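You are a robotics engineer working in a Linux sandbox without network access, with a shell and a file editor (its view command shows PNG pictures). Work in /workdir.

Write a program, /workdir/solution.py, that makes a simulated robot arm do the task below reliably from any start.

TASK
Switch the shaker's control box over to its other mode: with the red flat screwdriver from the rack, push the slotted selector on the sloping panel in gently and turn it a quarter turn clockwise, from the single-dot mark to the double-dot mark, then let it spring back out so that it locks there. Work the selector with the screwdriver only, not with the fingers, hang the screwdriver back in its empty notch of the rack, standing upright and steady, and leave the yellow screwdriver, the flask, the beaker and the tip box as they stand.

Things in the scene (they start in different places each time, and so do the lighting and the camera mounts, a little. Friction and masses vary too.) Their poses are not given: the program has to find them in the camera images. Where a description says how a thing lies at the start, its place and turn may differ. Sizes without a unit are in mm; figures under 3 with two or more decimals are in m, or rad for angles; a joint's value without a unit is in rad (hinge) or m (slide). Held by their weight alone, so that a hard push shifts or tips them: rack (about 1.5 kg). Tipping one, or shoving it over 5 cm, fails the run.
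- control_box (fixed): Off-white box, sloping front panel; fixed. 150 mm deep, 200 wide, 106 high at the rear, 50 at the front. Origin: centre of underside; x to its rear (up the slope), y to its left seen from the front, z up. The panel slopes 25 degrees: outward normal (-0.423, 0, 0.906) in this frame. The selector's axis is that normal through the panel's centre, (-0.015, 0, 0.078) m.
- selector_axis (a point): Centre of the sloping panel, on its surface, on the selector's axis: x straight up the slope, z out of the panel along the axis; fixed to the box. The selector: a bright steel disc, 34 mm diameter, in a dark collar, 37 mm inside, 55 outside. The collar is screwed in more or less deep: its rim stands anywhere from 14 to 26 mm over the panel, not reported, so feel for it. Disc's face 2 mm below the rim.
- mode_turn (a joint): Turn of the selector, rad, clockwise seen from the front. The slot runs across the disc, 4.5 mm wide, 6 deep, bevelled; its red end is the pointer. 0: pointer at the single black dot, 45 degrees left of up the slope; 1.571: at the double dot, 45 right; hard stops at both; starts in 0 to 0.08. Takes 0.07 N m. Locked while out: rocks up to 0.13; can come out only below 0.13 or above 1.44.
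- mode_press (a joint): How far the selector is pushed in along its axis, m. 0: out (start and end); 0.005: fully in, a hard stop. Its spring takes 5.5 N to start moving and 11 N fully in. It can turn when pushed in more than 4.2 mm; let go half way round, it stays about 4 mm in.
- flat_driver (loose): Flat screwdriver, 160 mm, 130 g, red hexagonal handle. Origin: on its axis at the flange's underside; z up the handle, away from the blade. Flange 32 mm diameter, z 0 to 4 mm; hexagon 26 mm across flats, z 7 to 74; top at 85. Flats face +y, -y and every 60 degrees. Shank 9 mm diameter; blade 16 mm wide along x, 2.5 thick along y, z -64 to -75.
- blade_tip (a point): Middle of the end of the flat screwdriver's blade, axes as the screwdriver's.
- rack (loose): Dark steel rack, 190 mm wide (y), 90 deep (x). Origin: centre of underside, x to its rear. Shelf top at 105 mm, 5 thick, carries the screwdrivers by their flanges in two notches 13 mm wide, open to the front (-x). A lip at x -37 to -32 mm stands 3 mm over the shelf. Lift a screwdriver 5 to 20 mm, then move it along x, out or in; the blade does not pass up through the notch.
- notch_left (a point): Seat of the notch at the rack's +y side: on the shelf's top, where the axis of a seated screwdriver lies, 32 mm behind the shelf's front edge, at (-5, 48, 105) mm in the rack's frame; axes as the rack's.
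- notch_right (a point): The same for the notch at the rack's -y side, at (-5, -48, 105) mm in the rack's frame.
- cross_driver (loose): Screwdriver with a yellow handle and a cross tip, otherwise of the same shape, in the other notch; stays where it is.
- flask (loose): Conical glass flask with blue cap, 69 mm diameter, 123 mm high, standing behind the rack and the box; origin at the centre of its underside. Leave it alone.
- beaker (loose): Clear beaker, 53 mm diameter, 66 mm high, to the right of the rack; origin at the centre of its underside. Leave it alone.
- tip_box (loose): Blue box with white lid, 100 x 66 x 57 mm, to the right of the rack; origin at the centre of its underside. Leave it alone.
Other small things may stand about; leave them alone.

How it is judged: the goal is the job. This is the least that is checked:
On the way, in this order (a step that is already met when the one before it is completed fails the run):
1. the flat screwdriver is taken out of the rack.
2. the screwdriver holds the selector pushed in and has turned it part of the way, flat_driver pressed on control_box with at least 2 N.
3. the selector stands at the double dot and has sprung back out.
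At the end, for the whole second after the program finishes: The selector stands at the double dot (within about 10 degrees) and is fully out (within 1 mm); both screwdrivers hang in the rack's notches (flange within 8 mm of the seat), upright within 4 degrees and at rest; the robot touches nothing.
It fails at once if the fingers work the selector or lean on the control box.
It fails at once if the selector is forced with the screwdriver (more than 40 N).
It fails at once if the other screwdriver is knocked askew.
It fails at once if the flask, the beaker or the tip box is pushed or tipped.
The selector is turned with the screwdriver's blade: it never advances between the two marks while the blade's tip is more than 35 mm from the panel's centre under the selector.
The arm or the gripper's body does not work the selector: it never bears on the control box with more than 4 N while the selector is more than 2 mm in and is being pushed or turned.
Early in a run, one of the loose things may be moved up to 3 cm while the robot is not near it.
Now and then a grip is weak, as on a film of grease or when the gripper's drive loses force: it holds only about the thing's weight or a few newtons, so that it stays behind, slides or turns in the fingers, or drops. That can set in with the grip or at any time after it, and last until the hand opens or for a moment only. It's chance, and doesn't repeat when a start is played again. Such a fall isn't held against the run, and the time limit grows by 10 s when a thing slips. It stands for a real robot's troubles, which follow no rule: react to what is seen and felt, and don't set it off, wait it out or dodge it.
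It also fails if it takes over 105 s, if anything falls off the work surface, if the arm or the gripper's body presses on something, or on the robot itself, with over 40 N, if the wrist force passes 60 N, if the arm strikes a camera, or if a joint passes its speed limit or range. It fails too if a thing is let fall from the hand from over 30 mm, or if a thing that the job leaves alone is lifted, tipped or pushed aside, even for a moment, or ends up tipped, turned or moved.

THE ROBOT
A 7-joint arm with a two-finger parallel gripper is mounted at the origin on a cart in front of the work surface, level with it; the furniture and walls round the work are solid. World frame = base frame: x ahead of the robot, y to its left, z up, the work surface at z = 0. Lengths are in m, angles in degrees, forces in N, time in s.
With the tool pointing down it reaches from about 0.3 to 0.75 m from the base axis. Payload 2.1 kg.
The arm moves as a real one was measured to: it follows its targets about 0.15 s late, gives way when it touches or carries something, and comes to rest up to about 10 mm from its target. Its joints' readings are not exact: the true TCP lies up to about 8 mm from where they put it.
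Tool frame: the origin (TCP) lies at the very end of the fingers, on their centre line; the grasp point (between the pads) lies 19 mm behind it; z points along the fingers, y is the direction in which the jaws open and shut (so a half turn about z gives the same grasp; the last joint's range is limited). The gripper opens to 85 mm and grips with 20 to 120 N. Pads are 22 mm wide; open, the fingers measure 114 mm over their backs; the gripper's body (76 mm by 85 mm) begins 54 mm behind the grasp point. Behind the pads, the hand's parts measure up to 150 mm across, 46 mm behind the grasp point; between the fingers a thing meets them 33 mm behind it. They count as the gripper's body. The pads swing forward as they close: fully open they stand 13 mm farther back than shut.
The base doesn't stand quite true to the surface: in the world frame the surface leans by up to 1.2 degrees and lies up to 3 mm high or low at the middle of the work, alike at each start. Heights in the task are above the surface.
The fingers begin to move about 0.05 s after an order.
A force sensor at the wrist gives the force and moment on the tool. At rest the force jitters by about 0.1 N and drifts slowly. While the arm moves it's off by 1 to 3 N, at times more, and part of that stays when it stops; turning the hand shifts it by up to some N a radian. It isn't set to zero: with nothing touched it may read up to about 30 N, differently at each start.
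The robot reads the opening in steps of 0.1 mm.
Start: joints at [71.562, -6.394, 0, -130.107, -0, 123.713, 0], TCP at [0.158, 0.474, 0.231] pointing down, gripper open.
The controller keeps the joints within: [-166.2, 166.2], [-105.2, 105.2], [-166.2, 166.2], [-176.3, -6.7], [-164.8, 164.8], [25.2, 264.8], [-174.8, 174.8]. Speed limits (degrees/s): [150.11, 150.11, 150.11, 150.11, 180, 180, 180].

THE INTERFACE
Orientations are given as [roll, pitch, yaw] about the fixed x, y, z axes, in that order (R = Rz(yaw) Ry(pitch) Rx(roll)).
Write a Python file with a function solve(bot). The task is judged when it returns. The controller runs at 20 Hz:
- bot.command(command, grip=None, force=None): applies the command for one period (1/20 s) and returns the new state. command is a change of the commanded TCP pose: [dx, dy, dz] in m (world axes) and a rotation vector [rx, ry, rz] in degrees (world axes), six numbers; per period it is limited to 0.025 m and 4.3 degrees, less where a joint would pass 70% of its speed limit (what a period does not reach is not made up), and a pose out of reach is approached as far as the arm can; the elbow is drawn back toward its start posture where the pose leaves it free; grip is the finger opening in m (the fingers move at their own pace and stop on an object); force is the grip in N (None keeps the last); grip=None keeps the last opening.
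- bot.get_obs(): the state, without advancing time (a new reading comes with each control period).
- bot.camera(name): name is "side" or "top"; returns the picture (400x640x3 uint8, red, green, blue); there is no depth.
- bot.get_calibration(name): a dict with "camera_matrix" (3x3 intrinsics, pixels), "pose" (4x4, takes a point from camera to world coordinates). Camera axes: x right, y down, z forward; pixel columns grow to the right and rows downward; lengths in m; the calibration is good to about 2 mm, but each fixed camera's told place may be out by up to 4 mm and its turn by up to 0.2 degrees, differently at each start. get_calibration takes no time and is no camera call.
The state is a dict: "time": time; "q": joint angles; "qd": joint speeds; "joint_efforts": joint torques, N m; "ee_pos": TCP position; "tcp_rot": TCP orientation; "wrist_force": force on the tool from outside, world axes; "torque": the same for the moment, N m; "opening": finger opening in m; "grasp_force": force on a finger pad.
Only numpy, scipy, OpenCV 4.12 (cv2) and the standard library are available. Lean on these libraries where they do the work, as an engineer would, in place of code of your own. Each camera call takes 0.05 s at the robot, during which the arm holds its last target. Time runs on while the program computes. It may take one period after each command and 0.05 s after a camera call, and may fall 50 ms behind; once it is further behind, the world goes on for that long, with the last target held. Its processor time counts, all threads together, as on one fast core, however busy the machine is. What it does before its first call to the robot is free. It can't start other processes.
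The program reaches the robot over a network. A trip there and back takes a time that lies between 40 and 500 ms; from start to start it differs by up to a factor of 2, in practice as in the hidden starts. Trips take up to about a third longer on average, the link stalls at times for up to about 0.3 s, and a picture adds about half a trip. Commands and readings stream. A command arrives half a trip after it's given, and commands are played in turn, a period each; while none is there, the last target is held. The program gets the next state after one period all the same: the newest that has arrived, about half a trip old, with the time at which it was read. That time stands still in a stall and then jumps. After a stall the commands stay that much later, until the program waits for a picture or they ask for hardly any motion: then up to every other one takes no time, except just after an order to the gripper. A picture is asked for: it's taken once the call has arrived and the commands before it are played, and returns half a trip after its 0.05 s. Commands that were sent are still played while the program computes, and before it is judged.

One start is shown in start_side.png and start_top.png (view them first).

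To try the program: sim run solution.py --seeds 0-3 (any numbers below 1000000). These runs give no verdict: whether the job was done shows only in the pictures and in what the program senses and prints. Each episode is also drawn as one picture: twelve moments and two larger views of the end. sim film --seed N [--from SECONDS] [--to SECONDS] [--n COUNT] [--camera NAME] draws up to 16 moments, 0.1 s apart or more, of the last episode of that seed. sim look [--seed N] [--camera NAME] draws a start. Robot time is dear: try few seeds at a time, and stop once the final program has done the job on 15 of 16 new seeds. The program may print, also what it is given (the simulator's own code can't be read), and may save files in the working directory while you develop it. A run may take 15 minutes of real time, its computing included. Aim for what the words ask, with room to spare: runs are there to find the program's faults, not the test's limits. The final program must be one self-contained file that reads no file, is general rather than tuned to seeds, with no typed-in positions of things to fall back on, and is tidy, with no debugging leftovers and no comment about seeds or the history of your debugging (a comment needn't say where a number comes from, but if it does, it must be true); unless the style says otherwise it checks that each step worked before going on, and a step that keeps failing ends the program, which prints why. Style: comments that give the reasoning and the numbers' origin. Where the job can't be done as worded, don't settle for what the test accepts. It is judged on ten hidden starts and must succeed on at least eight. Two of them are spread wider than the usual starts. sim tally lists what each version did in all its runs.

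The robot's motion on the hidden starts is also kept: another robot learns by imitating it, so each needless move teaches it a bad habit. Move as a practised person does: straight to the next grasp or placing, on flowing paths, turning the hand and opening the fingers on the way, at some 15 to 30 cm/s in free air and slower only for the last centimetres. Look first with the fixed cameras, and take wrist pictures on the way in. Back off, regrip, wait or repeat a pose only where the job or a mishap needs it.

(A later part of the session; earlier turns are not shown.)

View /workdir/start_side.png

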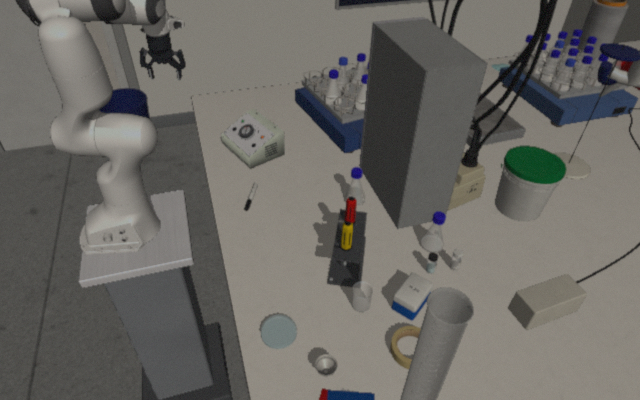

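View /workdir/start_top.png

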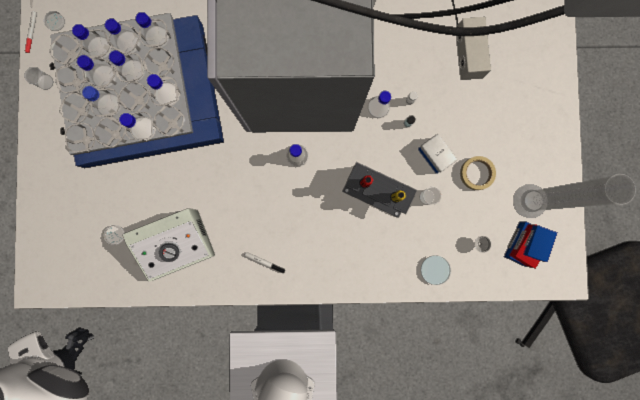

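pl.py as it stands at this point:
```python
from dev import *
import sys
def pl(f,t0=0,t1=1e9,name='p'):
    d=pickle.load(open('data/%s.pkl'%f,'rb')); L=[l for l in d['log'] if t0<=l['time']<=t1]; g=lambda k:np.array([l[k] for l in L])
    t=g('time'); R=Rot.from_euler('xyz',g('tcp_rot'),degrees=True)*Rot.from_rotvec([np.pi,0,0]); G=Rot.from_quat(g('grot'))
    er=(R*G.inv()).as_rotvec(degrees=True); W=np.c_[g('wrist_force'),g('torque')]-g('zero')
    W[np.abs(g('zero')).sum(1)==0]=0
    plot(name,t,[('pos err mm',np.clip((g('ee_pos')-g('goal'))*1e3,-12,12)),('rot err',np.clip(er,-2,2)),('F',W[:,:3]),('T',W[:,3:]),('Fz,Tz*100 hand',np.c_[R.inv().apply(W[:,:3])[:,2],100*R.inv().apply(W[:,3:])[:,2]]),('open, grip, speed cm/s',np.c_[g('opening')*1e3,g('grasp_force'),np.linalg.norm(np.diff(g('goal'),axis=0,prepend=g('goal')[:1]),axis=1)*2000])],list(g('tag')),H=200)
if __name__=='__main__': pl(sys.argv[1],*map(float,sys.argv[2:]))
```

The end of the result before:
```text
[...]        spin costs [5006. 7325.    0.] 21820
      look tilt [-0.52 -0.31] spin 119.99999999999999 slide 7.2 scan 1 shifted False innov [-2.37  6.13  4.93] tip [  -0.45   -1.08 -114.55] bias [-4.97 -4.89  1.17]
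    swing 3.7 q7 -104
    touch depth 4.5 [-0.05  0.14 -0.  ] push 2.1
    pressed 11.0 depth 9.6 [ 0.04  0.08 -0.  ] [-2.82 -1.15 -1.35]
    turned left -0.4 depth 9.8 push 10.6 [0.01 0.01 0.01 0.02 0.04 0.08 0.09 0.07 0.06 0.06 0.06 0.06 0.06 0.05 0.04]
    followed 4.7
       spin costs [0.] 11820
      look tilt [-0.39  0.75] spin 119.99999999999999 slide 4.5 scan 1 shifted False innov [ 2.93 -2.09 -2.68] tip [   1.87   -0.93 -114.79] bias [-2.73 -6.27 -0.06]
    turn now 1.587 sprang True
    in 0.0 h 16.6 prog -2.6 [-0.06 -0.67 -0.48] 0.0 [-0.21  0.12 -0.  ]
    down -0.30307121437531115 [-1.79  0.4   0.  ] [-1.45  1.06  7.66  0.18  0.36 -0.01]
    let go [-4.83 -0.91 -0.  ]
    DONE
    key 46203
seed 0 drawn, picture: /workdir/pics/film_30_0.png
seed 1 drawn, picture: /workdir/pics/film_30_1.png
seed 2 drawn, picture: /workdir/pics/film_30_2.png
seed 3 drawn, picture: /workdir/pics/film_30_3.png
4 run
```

```bash
cd /workdir; python3 - <<'E'
from pl import *
pl('r2_45989',name='p'); pl('r2_46215',name='p2')
E
```

View /workdir/pics/p.png

View /workdir/pics/p2.png

View /workdir/pics/film_30_0.png

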